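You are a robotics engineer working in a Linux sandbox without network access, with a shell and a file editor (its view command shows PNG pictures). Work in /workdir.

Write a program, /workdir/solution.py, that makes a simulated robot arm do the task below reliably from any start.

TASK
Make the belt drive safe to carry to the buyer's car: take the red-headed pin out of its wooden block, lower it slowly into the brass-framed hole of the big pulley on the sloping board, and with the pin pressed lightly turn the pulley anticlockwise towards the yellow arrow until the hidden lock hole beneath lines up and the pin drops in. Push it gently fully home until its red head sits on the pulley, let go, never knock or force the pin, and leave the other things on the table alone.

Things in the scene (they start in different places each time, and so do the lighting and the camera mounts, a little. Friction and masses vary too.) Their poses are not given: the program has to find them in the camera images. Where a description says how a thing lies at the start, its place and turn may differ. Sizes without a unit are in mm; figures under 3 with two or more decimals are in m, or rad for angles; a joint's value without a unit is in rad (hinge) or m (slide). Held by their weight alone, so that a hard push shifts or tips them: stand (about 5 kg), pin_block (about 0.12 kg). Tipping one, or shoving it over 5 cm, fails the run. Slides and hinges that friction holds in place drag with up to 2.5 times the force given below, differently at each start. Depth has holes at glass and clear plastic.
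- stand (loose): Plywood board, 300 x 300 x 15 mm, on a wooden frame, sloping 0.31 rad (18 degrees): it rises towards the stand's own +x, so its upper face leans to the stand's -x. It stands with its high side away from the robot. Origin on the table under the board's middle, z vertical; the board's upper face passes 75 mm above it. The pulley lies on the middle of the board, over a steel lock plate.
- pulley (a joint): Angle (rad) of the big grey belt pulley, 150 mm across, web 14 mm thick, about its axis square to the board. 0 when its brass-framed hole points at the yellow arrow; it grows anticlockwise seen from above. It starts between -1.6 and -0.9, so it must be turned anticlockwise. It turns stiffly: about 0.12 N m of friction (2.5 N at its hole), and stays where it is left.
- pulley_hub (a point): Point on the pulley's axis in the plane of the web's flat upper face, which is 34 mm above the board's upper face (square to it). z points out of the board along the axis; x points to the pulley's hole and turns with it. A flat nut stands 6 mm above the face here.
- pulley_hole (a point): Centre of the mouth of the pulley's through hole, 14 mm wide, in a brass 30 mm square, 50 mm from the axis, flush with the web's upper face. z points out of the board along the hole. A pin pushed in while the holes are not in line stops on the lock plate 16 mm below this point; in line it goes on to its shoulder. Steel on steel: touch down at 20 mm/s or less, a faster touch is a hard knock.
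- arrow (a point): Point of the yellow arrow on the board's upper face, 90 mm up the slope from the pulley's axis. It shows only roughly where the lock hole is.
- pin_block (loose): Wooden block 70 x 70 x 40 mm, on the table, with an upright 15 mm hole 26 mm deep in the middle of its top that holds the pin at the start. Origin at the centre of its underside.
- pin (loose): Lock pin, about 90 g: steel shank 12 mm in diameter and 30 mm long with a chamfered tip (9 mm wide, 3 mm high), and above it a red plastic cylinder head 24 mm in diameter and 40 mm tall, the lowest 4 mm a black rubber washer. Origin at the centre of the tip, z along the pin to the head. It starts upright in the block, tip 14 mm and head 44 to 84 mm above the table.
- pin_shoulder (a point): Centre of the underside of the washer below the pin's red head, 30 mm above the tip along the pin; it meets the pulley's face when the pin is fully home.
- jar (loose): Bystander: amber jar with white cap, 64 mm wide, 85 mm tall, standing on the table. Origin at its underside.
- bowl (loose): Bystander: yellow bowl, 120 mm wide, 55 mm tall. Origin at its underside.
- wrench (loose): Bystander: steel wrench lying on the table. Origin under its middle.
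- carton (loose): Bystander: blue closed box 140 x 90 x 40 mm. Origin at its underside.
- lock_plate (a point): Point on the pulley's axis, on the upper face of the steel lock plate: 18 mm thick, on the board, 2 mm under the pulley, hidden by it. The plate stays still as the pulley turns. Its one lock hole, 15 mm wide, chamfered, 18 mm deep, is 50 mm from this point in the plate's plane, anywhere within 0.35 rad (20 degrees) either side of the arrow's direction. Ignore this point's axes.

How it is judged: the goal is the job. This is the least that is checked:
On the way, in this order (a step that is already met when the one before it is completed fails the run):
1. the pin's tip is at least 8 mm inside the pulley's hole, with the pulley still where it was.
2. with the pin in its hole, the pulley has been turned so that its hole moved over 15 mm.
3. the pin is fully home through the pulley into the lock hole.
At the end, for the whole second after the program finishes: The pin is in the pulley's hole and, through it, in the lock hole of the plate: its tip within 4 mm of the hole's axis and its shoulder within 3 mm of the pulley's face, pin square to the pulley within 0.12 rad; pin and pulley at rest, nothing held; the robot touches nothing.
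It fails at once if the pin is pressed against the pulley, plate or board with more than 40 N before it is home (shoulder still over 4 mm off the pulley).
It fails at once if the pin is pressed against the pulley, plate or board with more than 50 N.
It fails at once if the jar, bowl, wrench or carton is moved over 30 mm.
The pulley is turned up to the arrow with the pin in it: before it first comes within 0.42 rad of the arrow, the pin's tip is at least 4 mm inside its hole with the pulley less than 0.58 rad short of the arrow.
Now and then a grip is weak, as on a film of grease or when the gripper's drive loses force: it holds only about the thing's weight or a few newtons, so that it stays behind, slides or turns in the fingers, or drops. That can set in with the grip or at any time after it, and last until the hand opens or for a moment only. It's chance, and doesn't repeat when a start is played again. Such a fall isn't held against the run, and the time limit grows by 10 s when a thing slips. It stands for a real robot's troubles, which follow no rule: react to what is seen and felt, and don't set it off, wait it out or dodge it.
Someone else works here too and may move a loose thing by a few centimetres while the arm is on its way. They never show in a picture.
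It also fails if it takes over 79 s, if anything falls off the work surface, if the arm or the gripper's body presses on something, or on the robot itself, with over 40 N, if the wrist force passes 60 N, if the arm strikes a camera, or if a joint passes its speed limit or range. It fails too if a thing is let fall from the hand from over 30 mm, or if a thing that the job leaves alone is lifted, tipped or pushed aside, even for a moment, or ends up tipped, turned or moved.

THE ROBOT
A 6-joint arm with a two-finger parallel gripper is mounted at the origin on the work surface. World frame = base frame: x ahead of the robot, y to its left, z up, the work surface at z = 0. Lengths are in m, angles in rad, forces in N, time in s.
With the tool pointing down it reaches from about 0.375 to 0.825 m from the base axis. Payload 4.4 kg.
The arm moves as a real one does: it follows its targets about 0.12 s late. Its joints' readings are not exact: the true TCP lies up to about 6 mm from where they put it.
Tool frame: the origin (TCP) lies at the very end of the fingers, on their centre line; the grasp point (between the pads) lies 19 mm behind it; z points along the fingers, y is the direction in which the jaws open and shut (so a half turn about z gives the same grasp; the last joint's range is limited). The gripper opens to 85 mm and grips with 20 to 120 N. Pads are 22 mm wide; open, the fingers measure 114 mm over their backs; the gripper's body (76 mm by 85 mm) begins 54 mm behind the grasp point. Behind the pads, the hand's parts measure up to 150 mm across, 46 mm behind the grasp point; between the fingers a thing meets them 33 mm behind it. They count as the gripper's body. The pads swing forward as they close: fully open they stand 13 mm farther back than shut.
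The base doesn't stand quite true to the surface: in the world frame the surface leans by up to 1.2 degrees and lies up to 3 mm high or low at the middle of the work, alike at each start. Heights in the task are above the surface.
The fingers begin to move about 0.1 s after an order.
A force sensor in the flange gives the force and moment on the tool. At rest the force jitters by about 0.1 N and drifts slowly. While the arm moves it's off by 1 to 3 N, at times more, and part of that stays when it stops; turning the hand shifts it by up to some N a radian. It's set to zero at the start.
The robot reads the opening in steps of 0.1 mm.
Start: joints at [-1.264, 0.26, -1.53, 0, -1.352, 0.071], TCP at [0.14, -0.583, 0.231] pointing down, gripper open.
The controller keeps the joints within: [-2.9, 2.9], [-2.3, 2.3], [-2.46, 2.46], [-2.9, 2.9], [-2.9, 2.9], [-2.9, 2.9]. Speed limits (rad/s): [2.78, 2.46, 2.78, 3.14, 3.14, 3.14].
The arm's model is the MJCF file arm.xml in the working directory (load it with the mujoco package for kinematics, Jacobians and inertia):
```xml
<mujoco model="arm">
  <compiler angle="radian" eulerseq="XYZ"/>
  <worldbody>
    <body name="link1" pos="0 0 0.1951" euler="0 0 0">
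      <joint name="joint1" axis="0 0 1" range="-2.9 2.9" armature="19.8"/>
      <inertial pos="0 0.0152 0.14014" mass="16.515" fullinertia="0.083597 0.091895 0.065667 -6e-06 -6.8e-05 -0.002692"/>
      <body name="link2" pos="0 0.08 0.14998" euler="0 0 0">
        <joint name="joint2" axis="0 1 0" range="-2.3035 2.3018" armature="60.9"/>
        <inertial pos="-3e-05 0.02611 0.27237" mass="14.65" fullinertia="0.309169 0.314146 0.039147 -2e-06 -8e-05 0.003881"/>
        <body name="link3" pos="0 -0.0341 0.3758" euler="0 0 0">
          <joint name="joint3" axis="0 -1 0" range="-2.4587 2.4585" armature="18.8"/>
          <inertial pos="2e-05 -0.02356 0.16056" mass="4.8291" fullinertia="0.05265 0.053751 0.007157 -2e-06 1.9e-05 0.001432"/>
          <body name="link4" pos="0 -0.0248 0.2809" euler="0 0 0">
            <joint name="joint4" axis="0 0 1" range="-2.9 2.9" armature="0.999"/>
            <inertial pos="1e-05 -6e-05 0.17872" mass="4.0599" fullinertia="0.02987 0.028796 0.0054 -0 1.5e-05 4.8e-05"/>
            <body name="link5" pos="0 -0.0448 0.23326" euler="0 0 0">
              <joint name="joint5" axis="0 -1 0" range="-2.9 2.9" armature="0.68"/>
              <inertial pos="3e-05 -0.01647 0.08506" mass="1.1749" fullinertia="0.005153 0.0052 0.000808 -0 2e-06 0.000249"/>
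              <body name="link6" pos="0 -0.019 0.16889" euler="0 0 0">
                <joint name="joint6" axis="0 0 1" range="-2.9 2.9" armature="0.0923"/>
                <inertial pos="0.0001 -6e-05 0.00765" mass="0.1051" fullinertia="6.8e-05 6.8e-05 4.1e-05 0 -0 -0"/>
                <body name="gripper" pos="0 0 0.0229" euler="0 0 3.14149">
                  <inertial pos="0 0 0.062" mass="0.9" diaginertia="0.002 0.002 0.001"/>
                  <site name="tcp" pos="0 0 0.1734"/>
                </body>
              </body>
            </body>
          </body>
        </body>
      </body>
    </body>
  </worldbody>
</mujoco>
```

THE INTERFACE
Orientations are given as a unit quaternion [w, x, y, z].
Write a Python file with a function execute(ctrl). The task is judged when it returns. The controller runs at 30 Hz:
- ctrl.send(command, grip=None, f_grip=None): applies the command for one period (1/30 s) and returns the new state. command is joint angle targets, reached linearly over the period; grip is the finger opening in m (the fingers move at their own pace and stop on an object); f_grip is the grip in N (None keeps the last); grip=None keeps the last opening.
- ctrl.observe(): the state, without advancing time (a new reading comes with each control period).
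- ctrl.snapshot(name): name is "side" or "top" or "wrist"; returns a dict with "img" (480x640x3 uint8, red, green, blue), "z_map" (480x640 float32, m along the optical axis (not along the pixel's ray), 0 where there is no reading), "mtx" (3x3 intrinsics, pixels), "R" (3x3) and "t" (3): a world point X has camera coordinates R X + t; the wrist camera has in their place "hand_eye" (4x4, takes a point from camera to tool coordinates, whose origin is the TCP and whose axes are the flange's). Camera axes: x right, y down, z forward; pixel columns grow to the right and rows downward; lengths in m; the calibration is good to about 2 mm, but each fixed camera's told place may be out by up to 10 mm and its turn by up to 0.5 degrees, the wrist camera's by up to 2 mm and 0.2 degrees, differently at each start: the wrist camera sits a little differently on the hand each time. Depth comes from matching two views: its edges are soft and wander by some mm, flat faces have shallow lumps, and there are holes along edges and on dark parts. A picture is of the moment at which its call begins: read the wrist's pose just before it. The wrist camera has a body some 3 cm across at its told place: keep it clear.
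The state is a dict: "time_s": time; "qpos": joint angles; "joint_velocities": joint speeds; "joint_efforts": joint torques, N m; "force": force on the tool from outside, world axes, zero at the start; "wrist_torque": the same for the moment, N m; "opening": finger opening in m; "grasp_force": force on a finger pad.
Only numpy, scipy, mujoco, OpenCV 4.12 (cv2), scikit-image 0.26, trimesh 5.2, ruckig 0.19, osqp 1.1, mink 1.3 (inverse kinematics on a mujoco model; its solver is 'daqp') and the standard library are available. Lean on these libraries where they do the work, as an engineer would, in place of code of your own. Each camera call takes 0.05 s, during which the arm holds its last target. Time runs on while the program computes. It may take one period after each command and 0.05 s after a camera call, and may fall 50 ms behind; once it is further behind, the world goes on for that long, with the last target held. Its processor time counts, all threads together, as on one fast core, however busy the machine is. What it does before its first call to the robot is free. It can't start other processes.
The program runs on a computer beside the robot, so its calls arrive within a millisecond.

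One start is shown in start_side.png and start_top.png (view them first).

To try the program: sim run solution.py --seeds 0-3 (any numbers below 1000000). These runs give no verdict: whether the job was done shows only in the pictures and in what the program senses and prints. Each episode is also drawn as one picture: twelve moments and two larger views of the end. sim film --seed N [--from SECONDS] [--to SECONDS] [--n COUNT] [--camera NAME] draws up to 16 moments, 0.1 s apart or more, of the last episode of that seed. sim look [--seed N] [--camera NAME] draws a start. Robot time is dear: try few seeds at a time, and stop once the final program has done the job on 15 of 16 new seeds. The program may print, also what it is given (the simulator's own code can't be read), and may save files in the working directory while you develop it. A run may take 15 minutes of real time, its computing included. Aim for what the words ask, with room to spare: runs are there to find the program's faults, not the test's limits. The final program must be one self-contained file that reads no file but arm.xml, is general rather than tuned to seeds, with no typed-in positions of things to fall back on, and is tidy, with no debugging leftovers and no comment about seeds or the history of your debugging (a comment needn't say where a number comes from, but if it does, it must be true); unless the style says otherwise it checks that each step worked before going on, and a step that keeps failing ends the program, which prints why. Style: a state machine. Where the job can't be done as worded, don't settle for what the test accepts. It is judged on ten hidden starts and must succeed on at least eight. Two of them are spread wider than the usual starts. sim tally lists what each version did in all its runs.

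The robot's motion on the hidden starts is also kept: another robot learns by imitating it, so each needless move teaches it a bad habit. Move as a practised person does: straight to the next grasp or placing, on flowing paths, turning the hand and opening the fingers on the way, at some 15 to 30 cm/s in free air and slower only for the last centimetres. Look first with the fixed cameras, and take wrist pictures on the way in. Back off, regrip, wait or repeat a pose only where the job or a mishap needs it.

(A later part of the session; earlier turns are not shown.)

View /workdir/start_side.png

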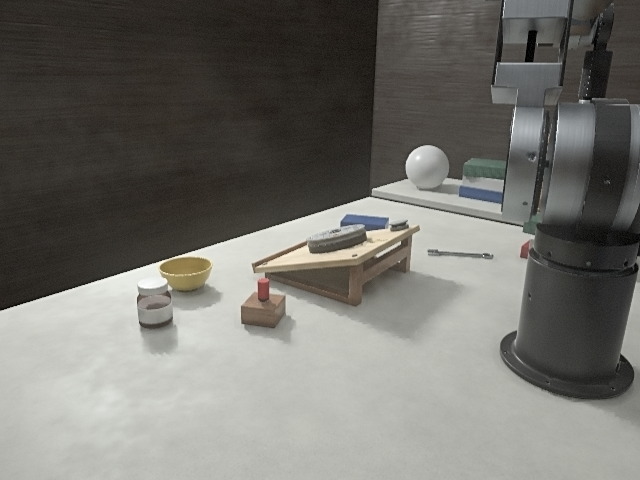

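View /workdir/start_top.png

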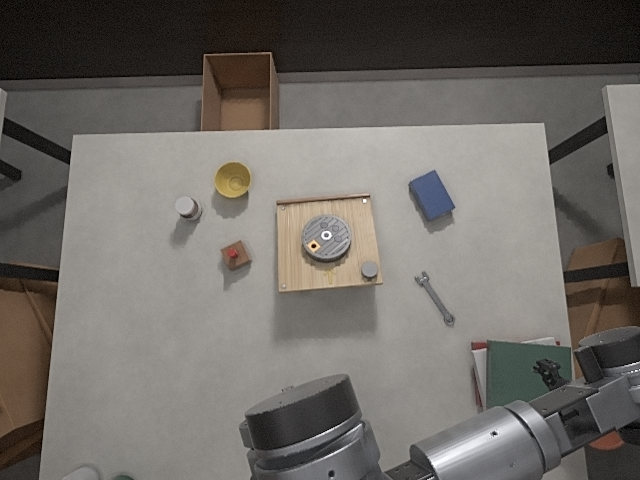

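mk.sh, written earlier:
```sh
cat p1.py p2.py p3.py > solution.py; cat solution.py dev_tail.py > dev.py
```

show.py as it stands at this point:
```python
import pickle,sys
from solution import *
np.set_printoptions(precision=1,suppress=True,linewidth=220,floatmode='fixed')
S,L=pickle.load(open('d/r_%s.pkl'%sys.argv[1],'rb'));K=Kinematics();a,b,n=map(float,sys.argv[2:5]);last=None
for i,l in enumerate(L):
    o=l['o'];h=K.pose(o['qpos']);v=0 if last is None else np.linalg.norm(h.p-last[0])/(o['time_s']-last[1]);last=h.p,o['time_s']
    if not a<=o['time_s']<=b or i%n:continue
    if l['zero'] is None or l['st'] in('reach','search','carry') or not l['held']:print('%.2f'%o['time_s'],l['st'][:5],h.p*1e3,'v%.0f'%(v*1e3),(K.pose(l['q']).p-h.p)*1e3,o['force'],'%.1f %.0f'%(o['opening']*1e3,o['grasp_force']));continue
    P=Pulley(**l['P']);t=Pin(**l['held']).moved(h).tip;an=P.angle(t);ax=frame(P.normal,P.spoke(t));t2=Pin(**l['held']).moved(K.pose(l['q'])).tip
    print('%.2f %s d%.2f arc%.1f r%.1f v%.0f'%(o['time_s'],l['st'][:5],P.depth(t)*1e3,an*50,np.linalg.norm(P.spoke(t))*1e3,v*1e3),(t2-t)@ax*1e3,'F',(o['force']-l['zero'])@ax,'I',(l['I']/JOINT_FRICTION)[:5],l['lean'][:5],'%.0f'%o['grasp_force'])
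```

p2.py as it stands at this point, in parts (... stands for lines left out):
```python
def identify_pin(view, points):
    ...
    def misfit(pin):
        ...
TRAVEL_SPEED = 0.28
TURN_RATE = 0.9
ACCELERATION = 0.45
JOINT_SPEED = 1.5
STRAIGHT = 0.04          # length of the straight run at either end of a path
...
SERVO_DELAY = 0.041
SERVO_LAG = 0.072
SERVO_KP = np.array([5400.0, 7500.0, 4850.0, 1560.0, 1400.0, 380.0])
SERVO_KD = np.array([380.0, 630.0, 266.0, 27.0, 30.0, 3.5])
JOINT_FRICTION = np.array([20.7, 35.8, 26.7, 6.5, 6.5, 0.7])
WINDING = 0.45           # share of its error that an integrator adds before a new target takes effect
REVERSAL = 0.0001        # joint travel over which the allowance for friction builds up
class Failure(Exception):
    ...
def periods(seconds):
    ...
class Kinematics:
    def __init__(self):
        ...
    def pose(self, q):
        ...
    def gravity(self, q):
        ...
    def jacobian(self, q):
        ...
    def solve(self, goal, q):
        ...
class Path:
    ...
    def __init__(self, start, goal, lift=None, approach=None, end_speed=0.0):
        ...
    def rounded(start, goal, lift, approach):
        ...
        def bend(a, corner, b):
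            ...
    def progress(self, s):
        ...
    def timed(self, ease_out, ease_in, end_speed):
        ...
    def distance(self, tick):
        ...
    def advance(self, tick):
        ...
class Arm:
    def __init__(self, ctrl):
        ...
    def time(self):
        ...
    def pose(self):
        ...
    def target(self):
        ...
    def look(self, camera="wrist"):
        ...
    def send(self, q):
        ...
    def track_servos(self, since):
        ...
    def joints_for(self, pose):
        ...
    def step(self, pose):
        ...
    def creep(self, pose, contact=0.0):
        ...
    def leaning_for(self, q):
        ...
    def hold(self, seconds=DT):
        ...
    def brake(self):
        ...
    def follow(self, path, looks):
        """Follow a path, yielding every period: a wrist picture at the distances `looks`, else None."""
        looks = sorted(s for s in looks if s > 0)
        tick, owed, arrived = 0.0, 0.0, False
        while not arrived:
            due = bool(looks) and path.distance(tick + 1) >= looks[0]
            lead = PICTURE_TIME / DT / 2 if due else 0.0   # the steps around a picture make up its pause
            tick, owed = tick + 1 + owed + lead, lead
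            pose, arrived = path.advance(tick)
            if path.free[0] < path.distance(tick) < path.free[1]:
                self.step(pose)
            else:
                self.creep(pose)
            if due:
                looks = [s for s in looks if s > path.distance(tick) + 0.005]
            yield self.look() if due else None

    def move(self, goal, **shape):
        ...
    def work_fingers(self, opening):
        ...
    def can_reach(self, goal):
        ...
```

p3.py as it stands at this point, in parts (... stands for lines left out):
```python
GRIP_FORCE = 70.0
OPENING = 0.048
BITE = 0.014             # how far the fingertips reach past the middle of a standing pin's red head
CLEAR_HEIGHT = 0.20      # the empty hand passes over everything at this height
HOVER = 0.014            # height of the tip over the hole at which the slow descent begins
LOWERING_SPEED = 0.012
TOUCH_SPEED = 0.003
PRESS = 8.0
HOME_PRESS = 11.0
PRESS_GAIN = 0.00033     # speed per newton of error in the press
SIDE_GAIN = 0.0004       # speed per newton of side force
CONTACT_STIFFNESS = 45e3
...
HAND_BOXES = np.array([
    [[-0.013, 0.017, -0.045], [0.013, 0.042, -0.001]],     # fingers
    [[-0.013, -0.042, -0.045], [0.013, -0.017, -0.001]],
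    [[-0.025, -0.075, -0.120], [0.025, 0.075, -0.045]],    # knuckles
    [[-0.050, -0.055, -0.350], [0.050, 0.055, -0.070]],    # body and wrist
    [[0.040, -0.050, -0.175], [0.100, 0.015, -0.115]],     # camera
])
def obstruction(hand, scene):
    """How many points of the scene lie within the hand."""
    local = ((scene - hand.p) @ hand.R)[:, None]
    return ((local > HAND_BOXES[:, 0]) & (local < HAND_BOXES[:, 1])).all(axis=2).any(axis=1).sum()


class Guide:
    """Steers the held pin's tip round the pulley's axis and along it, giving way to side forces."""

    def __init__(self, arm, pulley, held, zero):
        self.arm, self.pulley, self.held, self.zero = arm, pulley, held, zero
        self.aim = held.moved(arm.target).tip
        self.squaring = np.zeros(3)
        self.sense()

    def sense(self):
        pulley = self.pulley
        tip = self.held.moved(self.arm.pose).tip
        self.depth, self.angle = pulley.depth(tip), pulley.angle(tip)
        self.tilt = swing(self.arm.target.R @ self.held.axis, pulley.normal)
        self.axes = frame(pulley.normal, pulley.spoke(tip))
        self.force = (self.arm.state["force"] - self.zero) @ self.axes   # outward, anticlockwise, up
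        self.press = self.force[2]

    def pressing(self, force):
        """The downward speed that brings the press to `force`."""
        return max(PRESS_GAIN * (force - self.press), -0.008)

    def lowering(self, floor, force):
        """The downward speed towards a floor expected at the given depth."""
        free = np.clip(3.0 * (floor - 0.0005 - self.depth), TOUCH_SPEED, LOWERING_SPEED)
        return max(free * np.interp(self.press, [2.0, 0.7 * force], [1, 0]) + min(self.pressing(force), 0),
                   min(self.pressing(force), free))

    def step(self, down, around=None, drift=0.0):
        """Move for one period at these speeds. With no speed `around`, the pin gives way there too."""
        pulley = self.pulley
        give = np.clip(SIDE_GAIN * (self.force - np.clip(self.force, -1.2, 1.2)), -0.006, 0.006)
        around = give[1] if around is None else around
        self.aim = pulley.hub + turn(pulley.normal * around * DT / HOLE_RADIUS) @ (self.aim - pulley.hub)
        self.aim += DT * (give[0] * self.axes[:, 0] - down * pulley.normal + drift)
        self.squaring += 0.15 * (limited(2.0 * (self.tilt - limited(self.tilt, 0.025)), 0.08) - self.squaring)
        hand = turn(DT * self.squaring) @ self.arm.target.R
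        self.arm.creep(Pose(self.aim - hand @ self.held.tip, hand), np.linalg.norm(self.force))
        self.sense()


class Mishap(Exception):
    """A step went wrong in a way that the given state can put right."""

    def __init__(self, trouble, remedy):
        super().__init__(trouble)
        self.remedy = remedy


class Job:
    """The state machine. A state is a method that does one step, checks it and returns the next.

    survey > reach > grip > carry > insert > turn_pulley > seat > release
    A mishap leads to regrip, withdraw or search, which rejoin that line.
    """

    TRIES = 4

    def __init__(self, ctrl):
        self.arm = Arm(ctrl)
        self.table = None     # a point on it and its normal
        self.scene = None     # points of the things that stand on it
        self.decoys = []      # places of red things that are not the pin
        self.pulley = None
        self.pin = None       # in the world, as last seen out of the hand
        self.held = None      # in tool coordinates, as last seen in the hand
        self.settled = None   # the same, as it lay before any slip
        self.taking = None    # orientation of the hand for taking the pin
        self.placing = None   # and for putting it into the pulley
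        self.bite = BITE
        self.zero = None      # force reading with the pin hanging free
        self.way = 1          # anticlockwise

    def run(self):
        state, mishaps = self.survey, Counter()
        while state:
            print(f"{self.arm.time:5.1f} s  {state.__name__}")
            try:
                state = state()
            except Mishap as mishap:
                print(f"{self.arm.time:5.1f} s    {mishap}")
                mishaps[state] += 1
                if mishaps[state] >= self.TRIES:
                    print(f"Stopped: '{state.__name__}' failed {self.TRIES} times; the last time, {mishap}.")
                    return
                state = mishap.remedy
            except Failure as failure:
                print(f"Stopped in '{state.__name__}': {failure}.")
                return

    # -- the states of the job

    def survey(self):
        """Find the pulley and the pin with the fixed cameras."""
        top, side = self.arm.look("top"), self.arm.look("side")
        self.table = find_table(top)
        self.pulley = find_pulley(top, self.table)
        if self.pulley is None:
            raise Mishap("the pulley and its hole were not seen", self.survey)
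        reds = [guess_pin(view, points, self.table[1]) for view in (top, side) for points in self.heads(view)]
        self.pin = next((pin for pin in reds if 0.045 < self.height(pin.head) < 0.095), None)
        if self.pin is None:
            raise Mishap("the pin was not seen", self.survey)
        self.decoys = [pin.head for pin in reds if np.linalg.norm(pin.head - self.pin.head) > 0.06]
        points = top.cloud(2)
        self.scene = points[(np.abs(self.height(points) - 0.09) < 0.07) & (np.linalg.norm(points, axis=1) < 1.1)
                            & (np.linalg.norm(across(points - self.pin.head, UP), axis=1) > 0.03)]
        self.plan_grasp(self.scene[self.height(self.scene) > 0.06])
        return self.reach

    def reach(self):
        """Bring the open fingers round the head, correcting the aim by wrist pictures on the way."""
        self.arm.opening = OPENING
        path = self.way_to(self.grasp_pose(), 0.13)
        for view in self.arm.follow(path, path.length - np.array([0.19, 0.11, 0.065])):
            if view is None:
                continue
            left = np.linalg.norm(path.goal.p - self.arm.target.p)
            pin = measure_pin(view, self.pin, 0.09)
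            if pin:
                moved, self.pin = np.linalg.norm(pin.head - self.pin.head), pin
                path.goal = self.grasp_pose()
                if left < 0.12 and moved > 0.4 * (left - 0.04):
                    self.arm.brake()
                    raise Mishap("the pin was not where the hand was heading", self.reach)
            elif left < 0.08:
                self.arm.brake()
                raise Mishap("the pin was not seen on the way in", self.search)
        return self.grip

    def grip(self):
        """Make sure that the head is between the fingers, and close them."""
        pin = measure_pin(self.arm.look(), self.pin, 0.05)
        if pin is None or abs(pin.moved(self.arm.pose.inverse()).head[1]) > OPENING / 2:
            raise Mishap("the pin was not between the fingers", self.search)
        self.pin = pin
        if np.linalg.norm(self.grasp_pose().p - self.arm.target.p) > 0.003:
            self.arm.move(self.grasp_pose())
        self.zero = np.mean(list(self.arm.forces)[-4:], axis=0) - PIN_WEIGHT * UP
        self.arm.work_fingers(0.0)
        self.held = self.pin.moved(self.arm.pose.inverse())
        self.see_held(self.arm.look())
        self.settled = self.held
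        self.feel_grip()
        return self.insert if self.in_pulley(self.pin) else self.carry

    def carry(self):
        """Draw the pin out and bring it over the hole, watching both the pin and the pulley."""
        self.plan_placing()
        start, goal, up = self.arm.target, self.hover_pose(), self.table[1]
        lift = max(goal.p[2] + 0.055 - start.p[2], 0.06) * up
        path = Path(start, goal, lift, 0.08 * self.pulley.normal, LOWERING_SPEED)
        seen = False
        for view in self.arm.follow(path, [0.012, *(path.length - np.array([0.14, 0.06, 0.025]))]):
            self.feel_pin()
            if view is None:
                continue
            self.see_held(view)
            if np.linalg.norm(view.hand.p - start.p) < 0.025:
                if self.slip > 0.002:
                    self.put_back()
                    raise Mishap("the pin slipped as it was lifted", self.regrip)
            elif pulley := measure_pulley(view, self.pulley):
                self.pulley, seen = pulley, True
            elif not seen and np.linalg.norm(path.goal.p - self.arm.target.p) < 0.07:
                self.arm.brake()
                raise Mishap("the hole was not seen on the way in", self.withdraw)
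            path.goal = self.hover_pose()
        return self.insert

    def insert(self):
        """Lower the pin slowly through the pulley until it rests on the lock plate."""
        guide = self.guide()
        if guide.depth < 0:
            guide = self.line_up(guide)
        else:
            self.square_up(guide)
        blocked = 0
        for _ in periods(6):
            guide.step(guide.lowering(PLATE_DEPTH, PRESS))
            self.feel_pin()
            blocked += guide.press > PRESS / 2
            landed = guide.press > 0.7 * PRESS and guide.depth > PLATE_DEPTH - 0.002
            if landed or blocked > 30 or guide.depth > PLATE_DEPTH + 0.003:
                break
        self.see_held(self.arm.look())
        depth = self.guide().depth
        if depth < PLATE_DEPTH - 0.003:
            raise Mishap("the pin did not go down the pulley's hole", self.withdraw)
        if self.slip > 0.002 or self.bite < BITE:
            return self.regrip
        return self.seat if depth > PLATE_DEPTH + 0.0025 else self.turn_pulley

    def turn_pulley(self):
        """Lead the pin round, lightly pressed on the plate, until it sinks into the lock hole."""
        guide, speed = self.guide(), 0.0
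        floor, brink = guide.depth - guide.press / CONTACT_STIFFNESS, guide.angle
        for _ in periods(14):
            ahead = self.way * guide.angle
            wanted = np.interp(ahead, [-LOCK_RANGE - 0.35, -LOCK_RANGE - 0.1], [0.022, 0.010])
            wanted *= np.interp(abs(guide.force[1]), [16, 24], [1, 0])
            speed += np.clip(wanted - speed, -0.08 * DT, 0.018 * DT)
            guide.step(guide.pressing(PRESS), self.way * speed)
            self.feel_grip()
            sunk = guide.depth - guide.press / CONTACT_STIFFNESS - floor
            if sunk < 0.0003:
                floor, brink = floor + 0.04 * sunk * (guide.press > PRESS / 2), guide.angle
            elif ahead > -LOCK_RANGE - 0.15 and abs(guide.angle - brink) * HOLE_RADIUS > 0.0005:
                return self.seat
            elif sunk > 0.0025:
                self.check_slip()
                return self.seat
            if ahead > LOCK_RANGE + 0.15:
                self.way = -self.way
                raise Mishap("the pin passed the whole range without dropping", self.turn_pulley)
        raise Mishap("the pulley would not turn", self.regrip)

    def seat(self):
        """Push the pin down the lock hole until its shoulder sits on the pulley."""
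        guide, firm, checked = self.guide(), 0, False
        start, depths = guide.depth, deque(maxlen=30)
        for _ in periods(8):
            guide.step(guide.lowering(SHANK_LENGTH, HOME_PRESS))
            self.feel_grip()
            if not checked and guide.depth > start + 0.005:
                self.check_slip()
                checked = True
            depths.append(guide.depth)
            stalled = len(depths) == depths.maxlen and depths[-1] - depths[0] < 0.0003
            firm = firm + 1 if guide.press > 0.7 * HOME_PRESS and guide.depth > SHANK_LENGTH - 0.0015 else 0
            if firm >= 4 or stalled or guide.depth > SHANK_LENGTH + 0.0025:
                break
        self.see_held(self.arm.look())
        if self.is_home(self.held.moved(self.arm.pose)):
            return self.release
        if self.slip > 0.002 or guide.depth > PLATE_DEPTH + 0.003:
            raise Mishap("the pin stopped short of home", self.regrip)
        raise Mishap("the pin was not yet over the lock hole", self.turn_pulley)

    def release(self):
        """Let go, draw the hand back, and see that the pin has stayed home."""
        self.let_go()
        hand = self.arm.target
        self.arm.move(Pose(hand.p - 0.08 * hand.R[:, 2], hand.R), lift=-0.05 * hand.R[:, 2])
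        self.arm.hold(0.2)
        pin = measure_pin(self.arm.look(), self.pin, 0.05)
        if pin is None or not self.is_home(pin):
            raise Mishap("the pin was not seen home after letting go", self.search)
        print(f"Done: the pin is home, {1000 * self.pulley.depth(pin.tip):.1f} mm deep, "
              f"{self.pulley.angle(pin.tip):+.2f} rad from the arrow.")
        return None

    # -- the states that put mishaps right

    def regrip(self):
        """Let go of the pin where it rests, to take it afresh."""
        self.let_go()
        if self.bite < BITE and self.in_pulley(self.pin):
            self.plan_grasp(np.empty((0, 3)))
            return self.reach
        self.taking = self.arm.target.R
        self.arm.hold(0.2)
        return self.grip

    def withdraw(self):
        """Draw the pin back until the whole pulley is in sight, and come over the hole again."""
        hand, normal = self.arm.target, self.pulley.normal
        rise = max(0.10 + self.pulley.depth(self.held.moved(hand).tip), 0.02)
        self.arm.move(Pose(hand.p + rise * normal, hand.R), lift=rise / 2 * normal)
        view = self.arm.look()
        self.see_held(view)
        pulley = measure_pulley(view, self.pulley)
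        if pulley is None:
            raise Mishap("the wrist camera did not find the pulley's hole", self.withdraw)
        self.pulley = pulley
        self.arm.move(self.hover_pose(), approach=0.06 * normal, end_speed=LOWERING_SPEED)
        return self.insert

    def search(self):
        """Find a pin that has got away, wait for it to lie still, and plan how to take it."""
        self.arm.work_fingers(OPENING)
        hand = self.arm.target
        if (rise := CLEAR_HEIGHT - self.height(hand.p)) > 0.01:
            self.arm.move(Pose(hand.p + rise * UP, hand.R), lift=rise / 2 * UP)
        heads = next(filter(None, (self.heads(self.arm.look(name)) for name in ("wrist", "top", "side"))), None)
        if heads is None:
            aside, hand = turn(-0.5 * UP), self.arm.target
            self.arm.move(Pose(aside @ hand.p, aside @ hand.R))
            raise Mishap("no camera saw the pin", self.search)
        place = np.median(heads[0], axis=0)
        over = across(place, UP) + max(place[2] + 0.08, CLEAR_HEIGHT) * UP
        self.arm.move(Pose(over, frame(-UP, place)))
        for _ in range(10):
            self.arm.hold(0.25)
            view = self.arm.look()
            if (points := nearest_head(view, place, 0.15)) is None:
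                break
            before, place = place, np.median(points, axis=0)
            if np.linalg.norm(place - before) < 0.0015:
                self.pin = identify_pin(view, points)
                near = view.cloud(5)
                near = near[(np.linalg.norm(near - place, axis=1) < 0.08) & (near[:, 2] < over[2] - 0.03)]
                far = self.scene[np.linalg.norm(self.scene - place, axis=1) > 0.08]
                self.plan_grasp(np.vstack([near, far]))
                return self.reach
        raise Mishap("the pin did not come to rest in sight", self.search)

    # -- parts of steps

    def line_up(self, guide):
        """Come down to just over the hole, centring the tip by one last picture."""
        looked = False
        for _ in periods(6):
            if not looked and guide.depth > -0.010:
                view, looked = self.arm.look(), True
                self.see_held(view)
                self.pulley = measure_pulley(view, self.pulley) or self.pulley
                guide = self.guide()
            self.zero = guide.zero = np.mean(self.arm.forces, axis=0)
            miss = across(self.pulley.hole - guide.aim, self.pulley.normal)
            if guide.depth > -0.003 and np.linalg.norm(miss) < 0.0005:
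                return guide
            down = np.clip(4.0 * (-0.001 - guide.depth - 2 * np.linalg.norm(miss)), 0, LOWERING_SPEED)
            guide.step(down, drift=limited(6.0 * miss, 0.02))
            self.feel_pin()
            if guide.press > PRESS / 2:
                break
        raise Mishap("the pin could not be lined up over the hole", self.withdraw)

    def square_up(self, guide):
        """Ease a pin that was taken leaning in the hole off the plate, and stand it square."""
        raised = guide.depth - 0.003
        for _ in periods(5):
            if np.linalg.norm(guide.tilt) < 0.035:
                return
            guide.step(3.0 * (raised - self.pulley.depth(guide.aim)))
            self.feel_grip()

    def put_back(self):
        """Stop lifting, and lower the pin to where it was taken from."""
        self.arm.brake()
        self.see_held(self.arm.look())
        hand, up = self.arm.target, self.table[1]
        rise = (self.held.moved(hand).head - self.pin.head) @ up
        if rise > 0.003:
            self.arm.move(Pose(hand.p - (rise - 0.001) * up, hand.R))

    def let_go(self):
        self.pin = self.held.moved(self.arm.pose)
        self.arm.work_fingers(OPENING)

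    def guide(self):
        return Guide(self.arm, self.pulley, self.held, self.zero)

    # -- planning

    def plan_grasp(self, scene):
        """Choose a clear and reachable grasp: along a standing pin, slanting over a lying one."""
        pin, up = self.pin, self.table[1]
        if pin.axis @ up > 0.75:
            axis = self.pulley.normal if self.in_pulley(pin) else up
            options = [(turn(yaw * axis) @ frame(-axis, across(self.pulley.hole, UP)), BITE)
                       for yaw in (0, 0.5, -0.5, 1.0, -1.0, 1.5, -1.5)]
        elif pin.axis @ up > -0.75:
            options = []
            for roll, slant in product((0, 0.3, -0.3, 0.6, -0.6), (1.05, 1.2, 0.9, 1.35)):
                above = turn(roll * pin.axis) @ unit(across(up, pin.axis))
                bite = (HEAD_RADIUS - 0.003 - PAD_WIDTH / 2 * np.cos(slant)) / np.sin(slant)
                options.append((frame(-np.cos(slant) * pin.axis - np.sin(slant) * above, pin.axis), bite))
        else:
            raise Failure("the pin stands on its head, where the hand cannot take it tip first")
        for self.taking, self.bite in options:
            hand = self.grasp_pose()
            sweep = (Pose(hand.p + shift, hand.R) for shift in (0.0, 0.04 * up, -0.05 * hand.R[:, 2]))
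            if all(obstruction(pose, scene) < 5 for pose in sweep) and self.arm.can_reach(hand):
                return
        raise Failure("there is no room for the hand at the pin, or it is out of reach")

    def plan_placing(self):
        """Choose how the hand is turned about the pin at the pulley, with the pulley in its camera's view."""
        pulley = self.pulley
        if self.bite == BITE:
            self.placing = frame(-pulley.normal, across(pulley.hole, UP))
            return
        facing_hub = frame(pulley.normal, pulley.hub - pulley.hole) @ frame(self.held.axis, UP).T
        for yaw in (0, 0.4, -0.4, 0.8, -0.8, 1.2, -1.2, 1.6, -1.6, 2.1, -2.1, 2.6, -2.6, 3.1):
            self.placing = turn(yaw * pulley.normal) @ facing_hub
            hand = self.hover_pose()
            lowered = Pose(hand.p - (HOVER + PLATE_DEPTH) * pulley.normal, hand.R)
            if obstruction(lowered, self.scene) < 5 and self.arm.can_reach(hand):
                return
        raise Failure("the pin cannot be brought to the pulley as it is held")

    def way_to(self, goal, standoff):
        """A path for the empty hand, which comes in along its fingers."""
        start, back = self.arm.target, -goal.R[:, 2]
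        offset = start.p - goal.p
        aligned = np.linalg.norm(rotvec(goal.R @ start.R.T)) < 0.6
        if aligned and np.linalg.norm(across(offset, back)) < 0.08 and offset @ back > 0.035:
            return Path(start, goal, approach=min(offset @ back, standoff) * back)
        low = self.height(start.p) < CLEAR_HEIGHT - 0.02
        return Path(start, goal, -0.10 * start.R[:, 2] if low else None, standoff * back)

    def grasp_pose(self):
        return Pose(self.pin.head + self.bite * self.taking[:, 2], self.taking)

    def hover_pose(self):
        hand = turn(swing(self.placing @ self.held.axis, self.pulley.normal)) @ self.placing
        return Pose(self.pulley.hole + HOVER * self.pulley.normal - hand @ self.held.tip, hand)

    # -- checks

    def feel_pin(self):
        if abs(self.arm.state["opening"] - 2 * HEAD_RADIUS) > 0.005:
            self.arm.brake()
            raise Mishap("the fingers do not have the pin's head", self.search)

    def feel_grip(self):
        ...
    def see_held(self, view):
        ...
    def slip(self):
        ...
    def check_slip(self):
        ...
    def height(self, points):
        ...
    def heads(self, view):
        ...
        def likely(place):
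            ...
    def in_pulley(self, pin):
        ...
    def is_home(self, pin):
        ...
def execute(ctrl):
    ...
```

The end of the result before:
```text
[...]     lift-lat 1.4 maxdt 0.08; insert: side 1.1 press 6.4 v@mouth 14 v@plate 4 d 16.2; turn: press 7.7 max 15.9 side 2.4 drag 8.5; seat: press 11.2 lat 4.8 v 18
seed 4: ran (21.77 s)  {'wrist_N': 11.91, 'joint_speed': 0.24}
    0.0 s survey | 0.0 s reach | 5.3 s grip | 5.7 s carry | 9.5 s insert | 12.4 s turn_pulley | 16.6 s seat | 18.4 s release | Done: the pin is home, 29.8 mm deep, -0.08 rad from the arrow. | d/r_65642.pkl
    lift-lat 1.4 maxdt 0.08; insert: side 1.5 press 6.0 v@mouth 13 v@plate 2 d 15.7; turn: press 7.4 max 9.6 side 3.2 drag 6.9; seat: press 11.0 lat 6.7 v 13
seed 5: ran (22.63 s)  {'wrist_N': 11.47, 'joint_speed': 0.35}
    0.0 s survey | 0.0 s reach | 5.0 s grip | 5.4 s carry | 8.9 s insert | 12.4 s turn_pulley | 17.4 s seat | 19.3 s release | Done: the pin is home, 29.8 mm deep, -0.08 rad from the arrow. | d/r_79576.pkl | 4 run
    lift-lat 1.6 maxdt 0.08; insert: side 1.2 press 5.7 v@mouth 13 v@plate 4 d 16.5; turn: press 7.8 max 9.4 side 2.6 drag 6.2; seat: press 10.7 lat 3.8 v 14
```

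```bash
cd /workdir; cat > fault.py <<'E'
def _mk(state,after,gap):
    m=dict(n=0,done=False)
    def fault(r,g,f):
        if r.st()==state or m['n']: m['n']+=1
        if m['n']>after and g and g>.03: m['done']=True
        r.slack=m['n']>after and not m['done']
        return (gap,f) if r.slack else (g,f)
    return fault
_send=_Rec.send
def _s2(s,*a):
    o=_send(s,*a)
    return dict(o,grasp_force=68.) if s.slack else o
_Rec.send=_s2
E
cat > fr.sh <<'E'
cat dev.py fault.py > devf.py; echo "_FAULT=_mk($2)" >> devf.py; sim run devf.py --seeds $1 | python3 summ.py
E
sh fr.sh 6 "'carry',0,.0255"; sh fr.sh 7 "'turn_pulley',50,.0238"; sh fr.sh 8 "'carry',52,.026"
```

```text
seed 6: ran (26.03 s, 0.07 s of it while the program computed)  {'wrist_N': 13.84, 'joint_speed': 0.24}
    0.0 s survey | 0.0 s reach | 5.2 s grip | 5.6 s carry | 6.9 s the pin slipped as it was lifted | 6.9 s regrip | 7.5 s grip | 8.8 s carry | 12.6 s insert | 15.8 s turn_pulley | 20.4 s seat | 22.6 s release | Done: the pin is home, 30.0 mm deep, +0.10 rad from the arrow. | d/r_74792.pkl | 1 run
    lift-lat 1.4 maxdt 0.08; insert: side 1.5 press 5.7 v@mouth 14 v@plate 4 d 16.6; turn: press 7.8 max 16.0 side 2.4 drag 9.4; seat: press 9.2 lat 7.0 v 16
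seed 7: ran (31.63 s, 0.07 s of it while the program computed)  {'wrist_N': 15.33, 'joint_speed': 0.37}
    0.0 s survey | 0.0 s reach | 4.8 s grip | 5.2 s carry | 9.2 s insert | 12.5 s turn_pulley | 15.4 s seat | 16.4 s the pin stopped short of home | 16.4 s regrip | 17.1 s grip | 18.4 s insert | 21.6 s turn_pulley | 25.9 s seat | 27.8 s release | Done: the pin is home, 29.6 mm deep, +0.27 rad from the arrow. | d/r_72935.pkl | 1 run
    lift-lat 1.6 maxdt 0.08; insert: side 3.2 press 5.9 v@mouth 13 v@plate 4 d 15.7; turn: press 7.4 max 16.1 side 5.7 drag 8.0; seat: press 10.1 lat 7.9 v 17
seed 8: ran (13.27 s, 0.1 s of it while the program computed)  {'wrist_N': 12.46, 'joint_speed': 0.51}
    0.0 s survey | 0.0 s reach | 5.3 s grip | 5.7 s carry | 9.2 s the pin is not seen in the hand | 9.2 s search | Stopped in 'search': there is no room for the hand at the pin, or it is out of reach. | d/r_86712.pkl | 1 run
```

```bash
cd /workdir; cat > pics.py <<'E'
import pickle,sys,cv2,numpy as np
S,L=pickle.load(open('d/r_%s.pkl'%sys.argv[1],'rb'));I=[]
for s in S:
    if float(sys.argv[2])<=s['o']['time_s']<=float(sys.argv[3]):
        a=s['img'][...,::-1].copy();cv2.putText(a,'%s %.1f'%(s['tag'],s['o']['time_s']),(5,25),0,.8,(0,255,255),2);I.append(cv2.resize(a,(480,360)))
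I=I[:12];I+=[I[0]*0]*(-len(I)%3);cv2.imwrite('a.png',np.vstack([np.hstack(I[i:i+3]) for i in range(0,len(I),3)]))
E
python3 pics.py 86712 8 14
```

View /workdir/a.png

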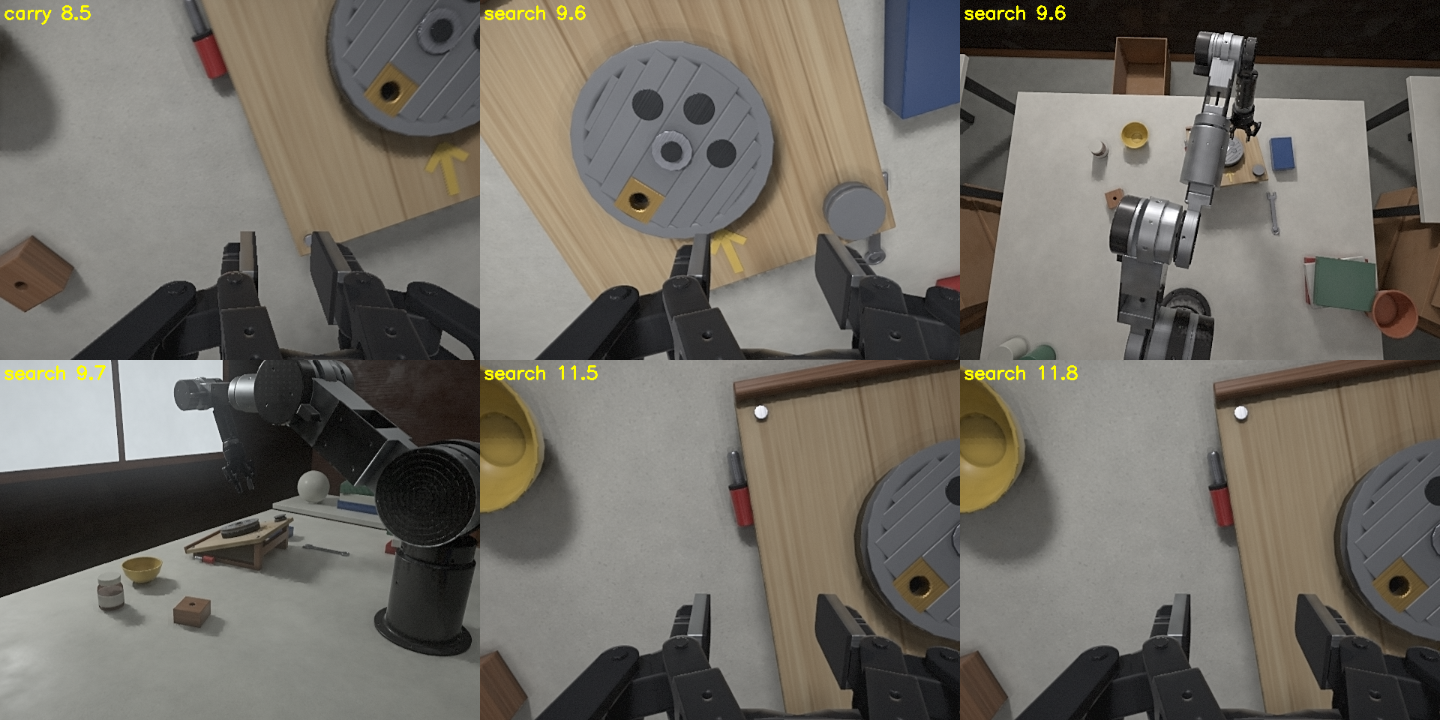

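```bash
cd /workdir; python3 - <<'E'
s=open('p2.py').read()
s=s.replace("            tick, owed = tick + 1 + owed + lead, lead\n","            span, owed = 1 + owed + lead, lead\n            tick += span\n")
s=s.replace("                self.creep(pose)\n            if due:","                self.creep(pose)\n            self.stride /= span\n            if due:")
open('p2.py','w').write(s)
E
sh mk.sh; sh fr.sh 0 "'carry',40,.026"; python3 pics.py 79096 7 40
```

View /workdir/a.png

```text
seed 0: ran (26.03 s, 0.07 s of it while the program computed)  {'wrist_N': 18.79, 'joint_speed': 0.3}
    0.0 s survey | 0.0 s reach | 5.5 s grip | 6.0 s carry | 9.1 s the pin is not seen in the hand | 9.1 s search | 11.8 s reach | 14.9 s grip | 15.3 s carry | 20.0 s the hole was not seen on the way in | 20.0 s withdraw | 21.4 s the wrist camera did not find the pulley's hole | 21.4 s withdraw | 22.4 s the wrist camera did not find the pulley's hole | 22.4 s withdraw | 23.5 s the wrist camera did not find the pulley's hole | 23.5 s withdraw | 24.6 s the wrist camera did not find the pulley's hole | Stopped: 'withdraw' failed 4 times; the last time, the wrist camera did not find the pulley's hole. | d/r_79096.pkl | 1 run
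```

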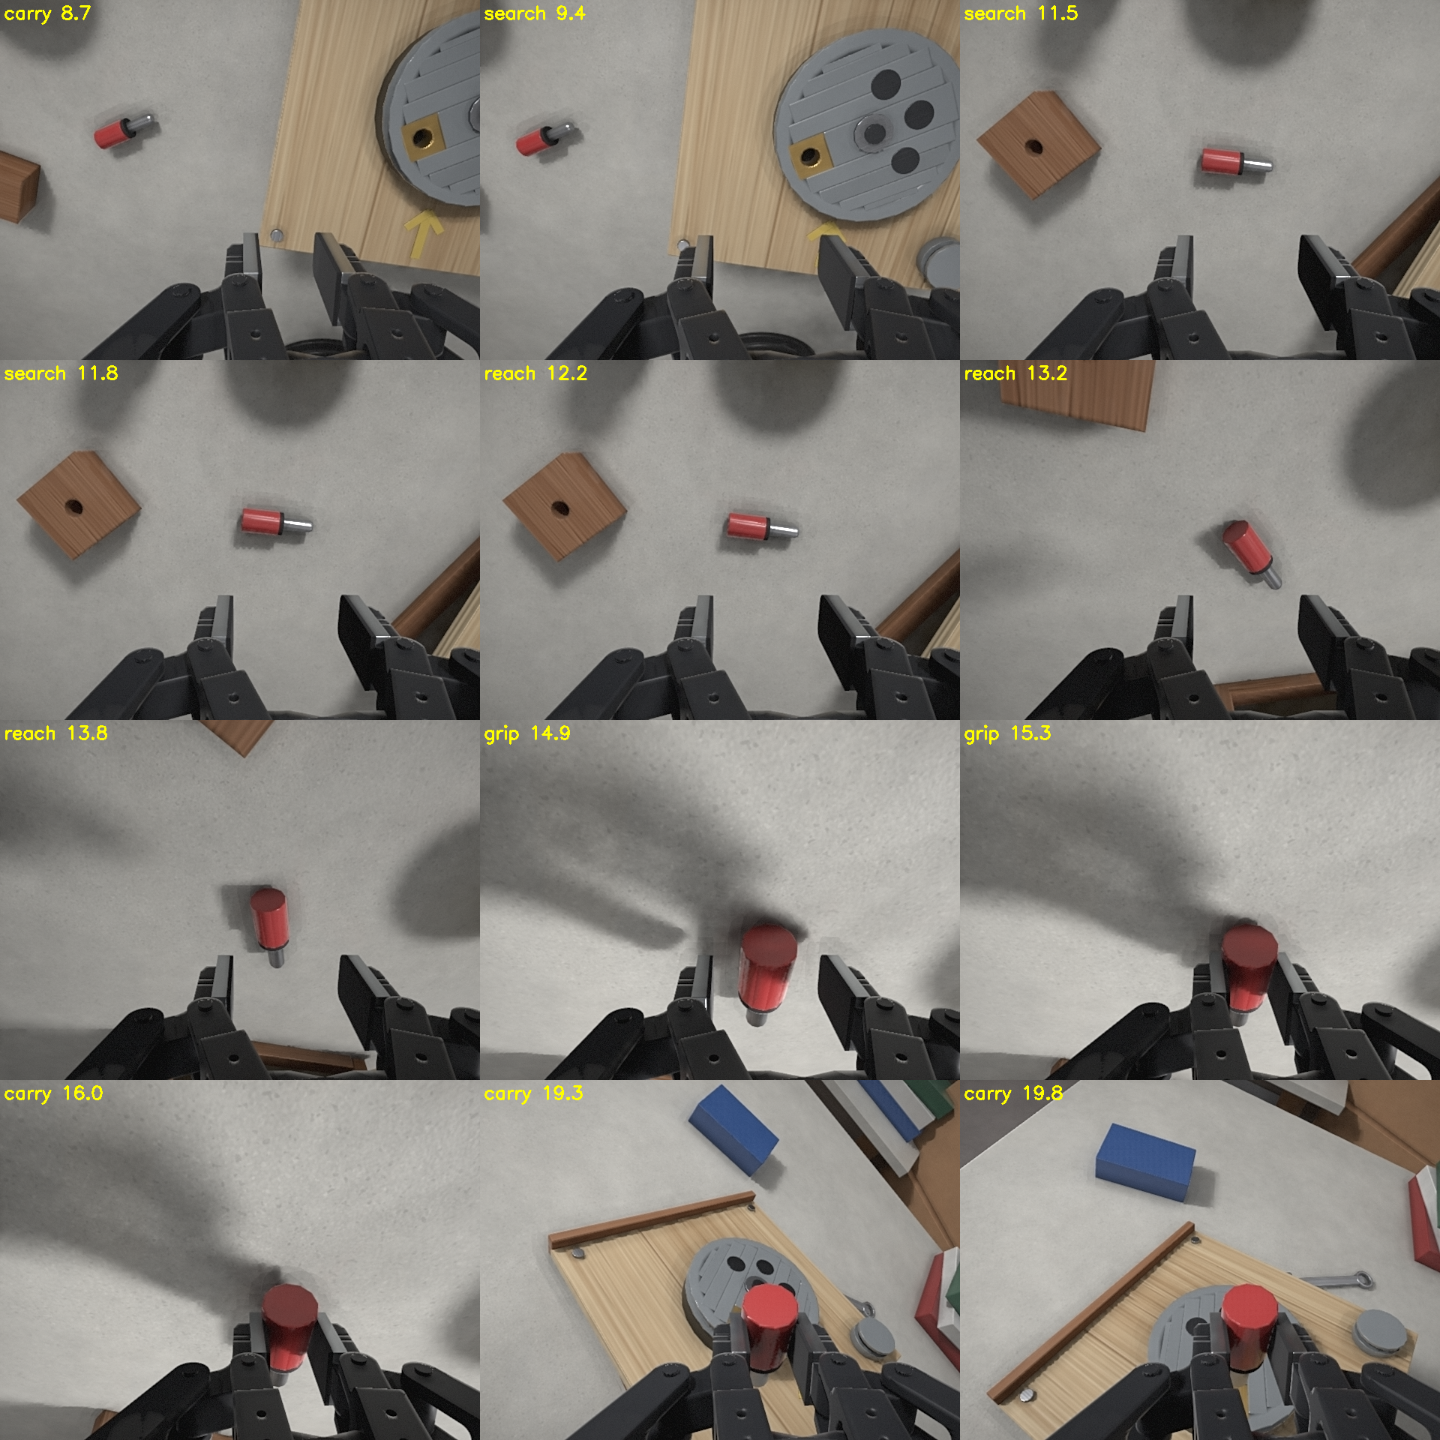

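```bash
cd /workdir; python3 - <<'E'
s=open('p3.py').read()
a=s.index("        self.plan_placing()\n");b=s.index("    def insert(")
s=s[:a]+'''        self.plan_placing()
        start, goal = self.arm.target, self.viewpoint if self.slanted else self.hover_pose
        lift = max(self.hover_pose().p[2] + 0.055 - start.p[2], 0.06) * self.table[1]
        if self.slanted:
            path = Path(start, goal(), lift)
        else:
            path = Path(start, goal(), lift, 0.08 * self.pulley.normal, LOWERING_SPEED)
        for view in self.arm.follow(path, [0.012, *(path.length - np.array([0.14, 0.06, 0.025]))]):
            self.feel_pin()
            if view is None:
                continue
            self.see_held(view)
            left = np.linalg.norm(path.goal.p - self.arm.target.p)
            if np.linalg.norm(view.hand.p - start.p) < 0.025:
                if self.slip > 0.002:
                    self.put_back()
                    raise Mishap("the pin slipped as it was lifted", self.regrip)
            elif pulley := measure_pulley(view, self.pulley):
                self.pulley = pulley
            elif 0.035 < left < 0.07 and not self.slanted:
                self.arm.brake()
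                raise Mishap("the hole was not seen on the way in", self.withdraw)
            path.goal = goal()
        return self.aim if self.slanted else self.insert

'''+s[b:]
a=s.index("    def withdraw(");b=s.index("    def search(")
s=s[:a]+'''    def withdraw(self):
        """Draw the pin back until the whole pulley is in sight."""
        hand, goal = self.arm.target, self.viewpoint()
        rise = (goal.p - hand.p) @ self.pulley.normal
        if np.linalg.norm(goal.p - hand.p) > 0.005:
            self.arm.move(goal, lift=rise * self.pulley.normal if rise > 0.02 else None)
        return self.aim

    def aim(self):
        """Find the hole from the viewpoint and bring the pin over it."""
        self.arm.hold(0.2)
        view = self.arm.look()
        self.see_held(view)
        pulley = measure_pulley(view, self.pulley)
        if pulley is None:
            raise Mishap("the wrist camera did not find the pulley's hole", self.aim)
        self.pulley = pulley
        self.arm.move(self.hover_pose(), approach=0.035 * pulley.normal, end_speed=LOWERING_SPEED)
        return self.insert

'''+s[b:]
s=s.replace("self.bite < BITE","self.slanted").replace("self.bite == BITE","not self.slanted")
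s=s.replace("    # -- checks\n",'''    def viewpoint(self):
        """Where the pulley shows past the held pin; a slanted hand has to stand well back for that."""
        hand, normal = self.hover_pose(), self.pulley.normal
        if self.slanted:
            return Pose(hand.p + 0.035 * normal - 0.16 * unit(across(hand.R[:, 2], normal)), hand.R)
        return Pose(hand.p + 0.09 * normal - 0.02 * hand.R[:, 0], hand.R)

    # -- checks

    @property
    def slanted(self):
        """Whether the pin is taken from the side, as after a fall."""
        return self.bite < BITE
''')
s=s.replace("regrip, withdraw or search,","regrip, withdraw, aim or search,")
s=s.replace("< 5 and self.arm.can_reach(hand):\n                return\n        raise Failure(\"the pin cannot","< 5 and all(map(self.arm.can_reach, (hand, self.viewpoint()))):\n                return\n        raise Failure(\"the pin cannot")
s=s.replace("at the pulley, with the pulley in its camera's view.","at the pulley.")
open('p3.py','w').write(s)
E
sh mk.sh; sh fr.sh 0 "'carry',40,.026"; python3 pics.py 79096 19 40
```

View /workdir/a.png

```text
seed 0: stopped at 49.17 s: the program stopped with an error, or used up its computing time (49.17 s)  {'wrist_N': 40.1, 'joint_speed': 0.43}
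    Traceback (most recent call last): | File "/workdir/devf.py", line 1278, in execute | n='d/r_%d.pkl'%int(abs(r.S[0]['t'][0])*1e6); print(n); _pk.dump((r.S,r.L),open(n,'wb')) | ~~~~~~~~^^^^^^^^^^^^^^^^^^^^^^^^ | OSError: [Errno 27] File too large | 0.0 s survey | 0.0 s reach | 5.5 s grip | 6.0 s carry | 9.1 s the pin is not seen in the hand | 9.1 s search | 11.8 s reach | 14.9 s grip | 15.3 s carry | 20.1 s aim | 22.4 s insert | 25.6 s regrip | 26.1 s reach | 30.0 s grip | 30.4 s insert | 34.2 s turn_pulley | 40.2 s seat | 42.5 s the pin stopped short of home | 42.5 s regrip | 43.1 s grip | 43.5 s insert | 43.6 s seat | 44.6 s the pin stopped short of home | 44.6 s regrip | 45.3 s grip | 45.7 s insert | 45.8 s seat | 46.8 s the pin stopped short of home | 46.8 s regrip | 47.4 s grip | 47.9 s insert | 47.9 s seat | 49.1 s the pin stopped short of home | Stopped: 'seat' failed 4 times; the last time, the pin stopped short of home. | d/r_79096.pkl | 1 run
Traceback (most recent call last):
  File "/workdir/summ.py", line 8, in <module>
    S,L=pickle.load(open(m[0],'rb'));R=[];lat=0;p0=None
        ~~~~~~~~~~~^^^^^^^^^^^^^^^^^
_pickle.UnpicklingError: pickle data was truncated
Traceback (most recent call last):
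  File "/workdir/pics.py", line 2, in <module>
    S,L=pickle.load(open('d/r_%s.pkl'%sys.argv[1],'rb'));I=[]
        ~~~~~~~~~~~^^^^^^^^^^^^^^^^^^^^^^^^^^^^^^^^^^^^^
_pickle.UnpicklingError: pickle data was truncated
```

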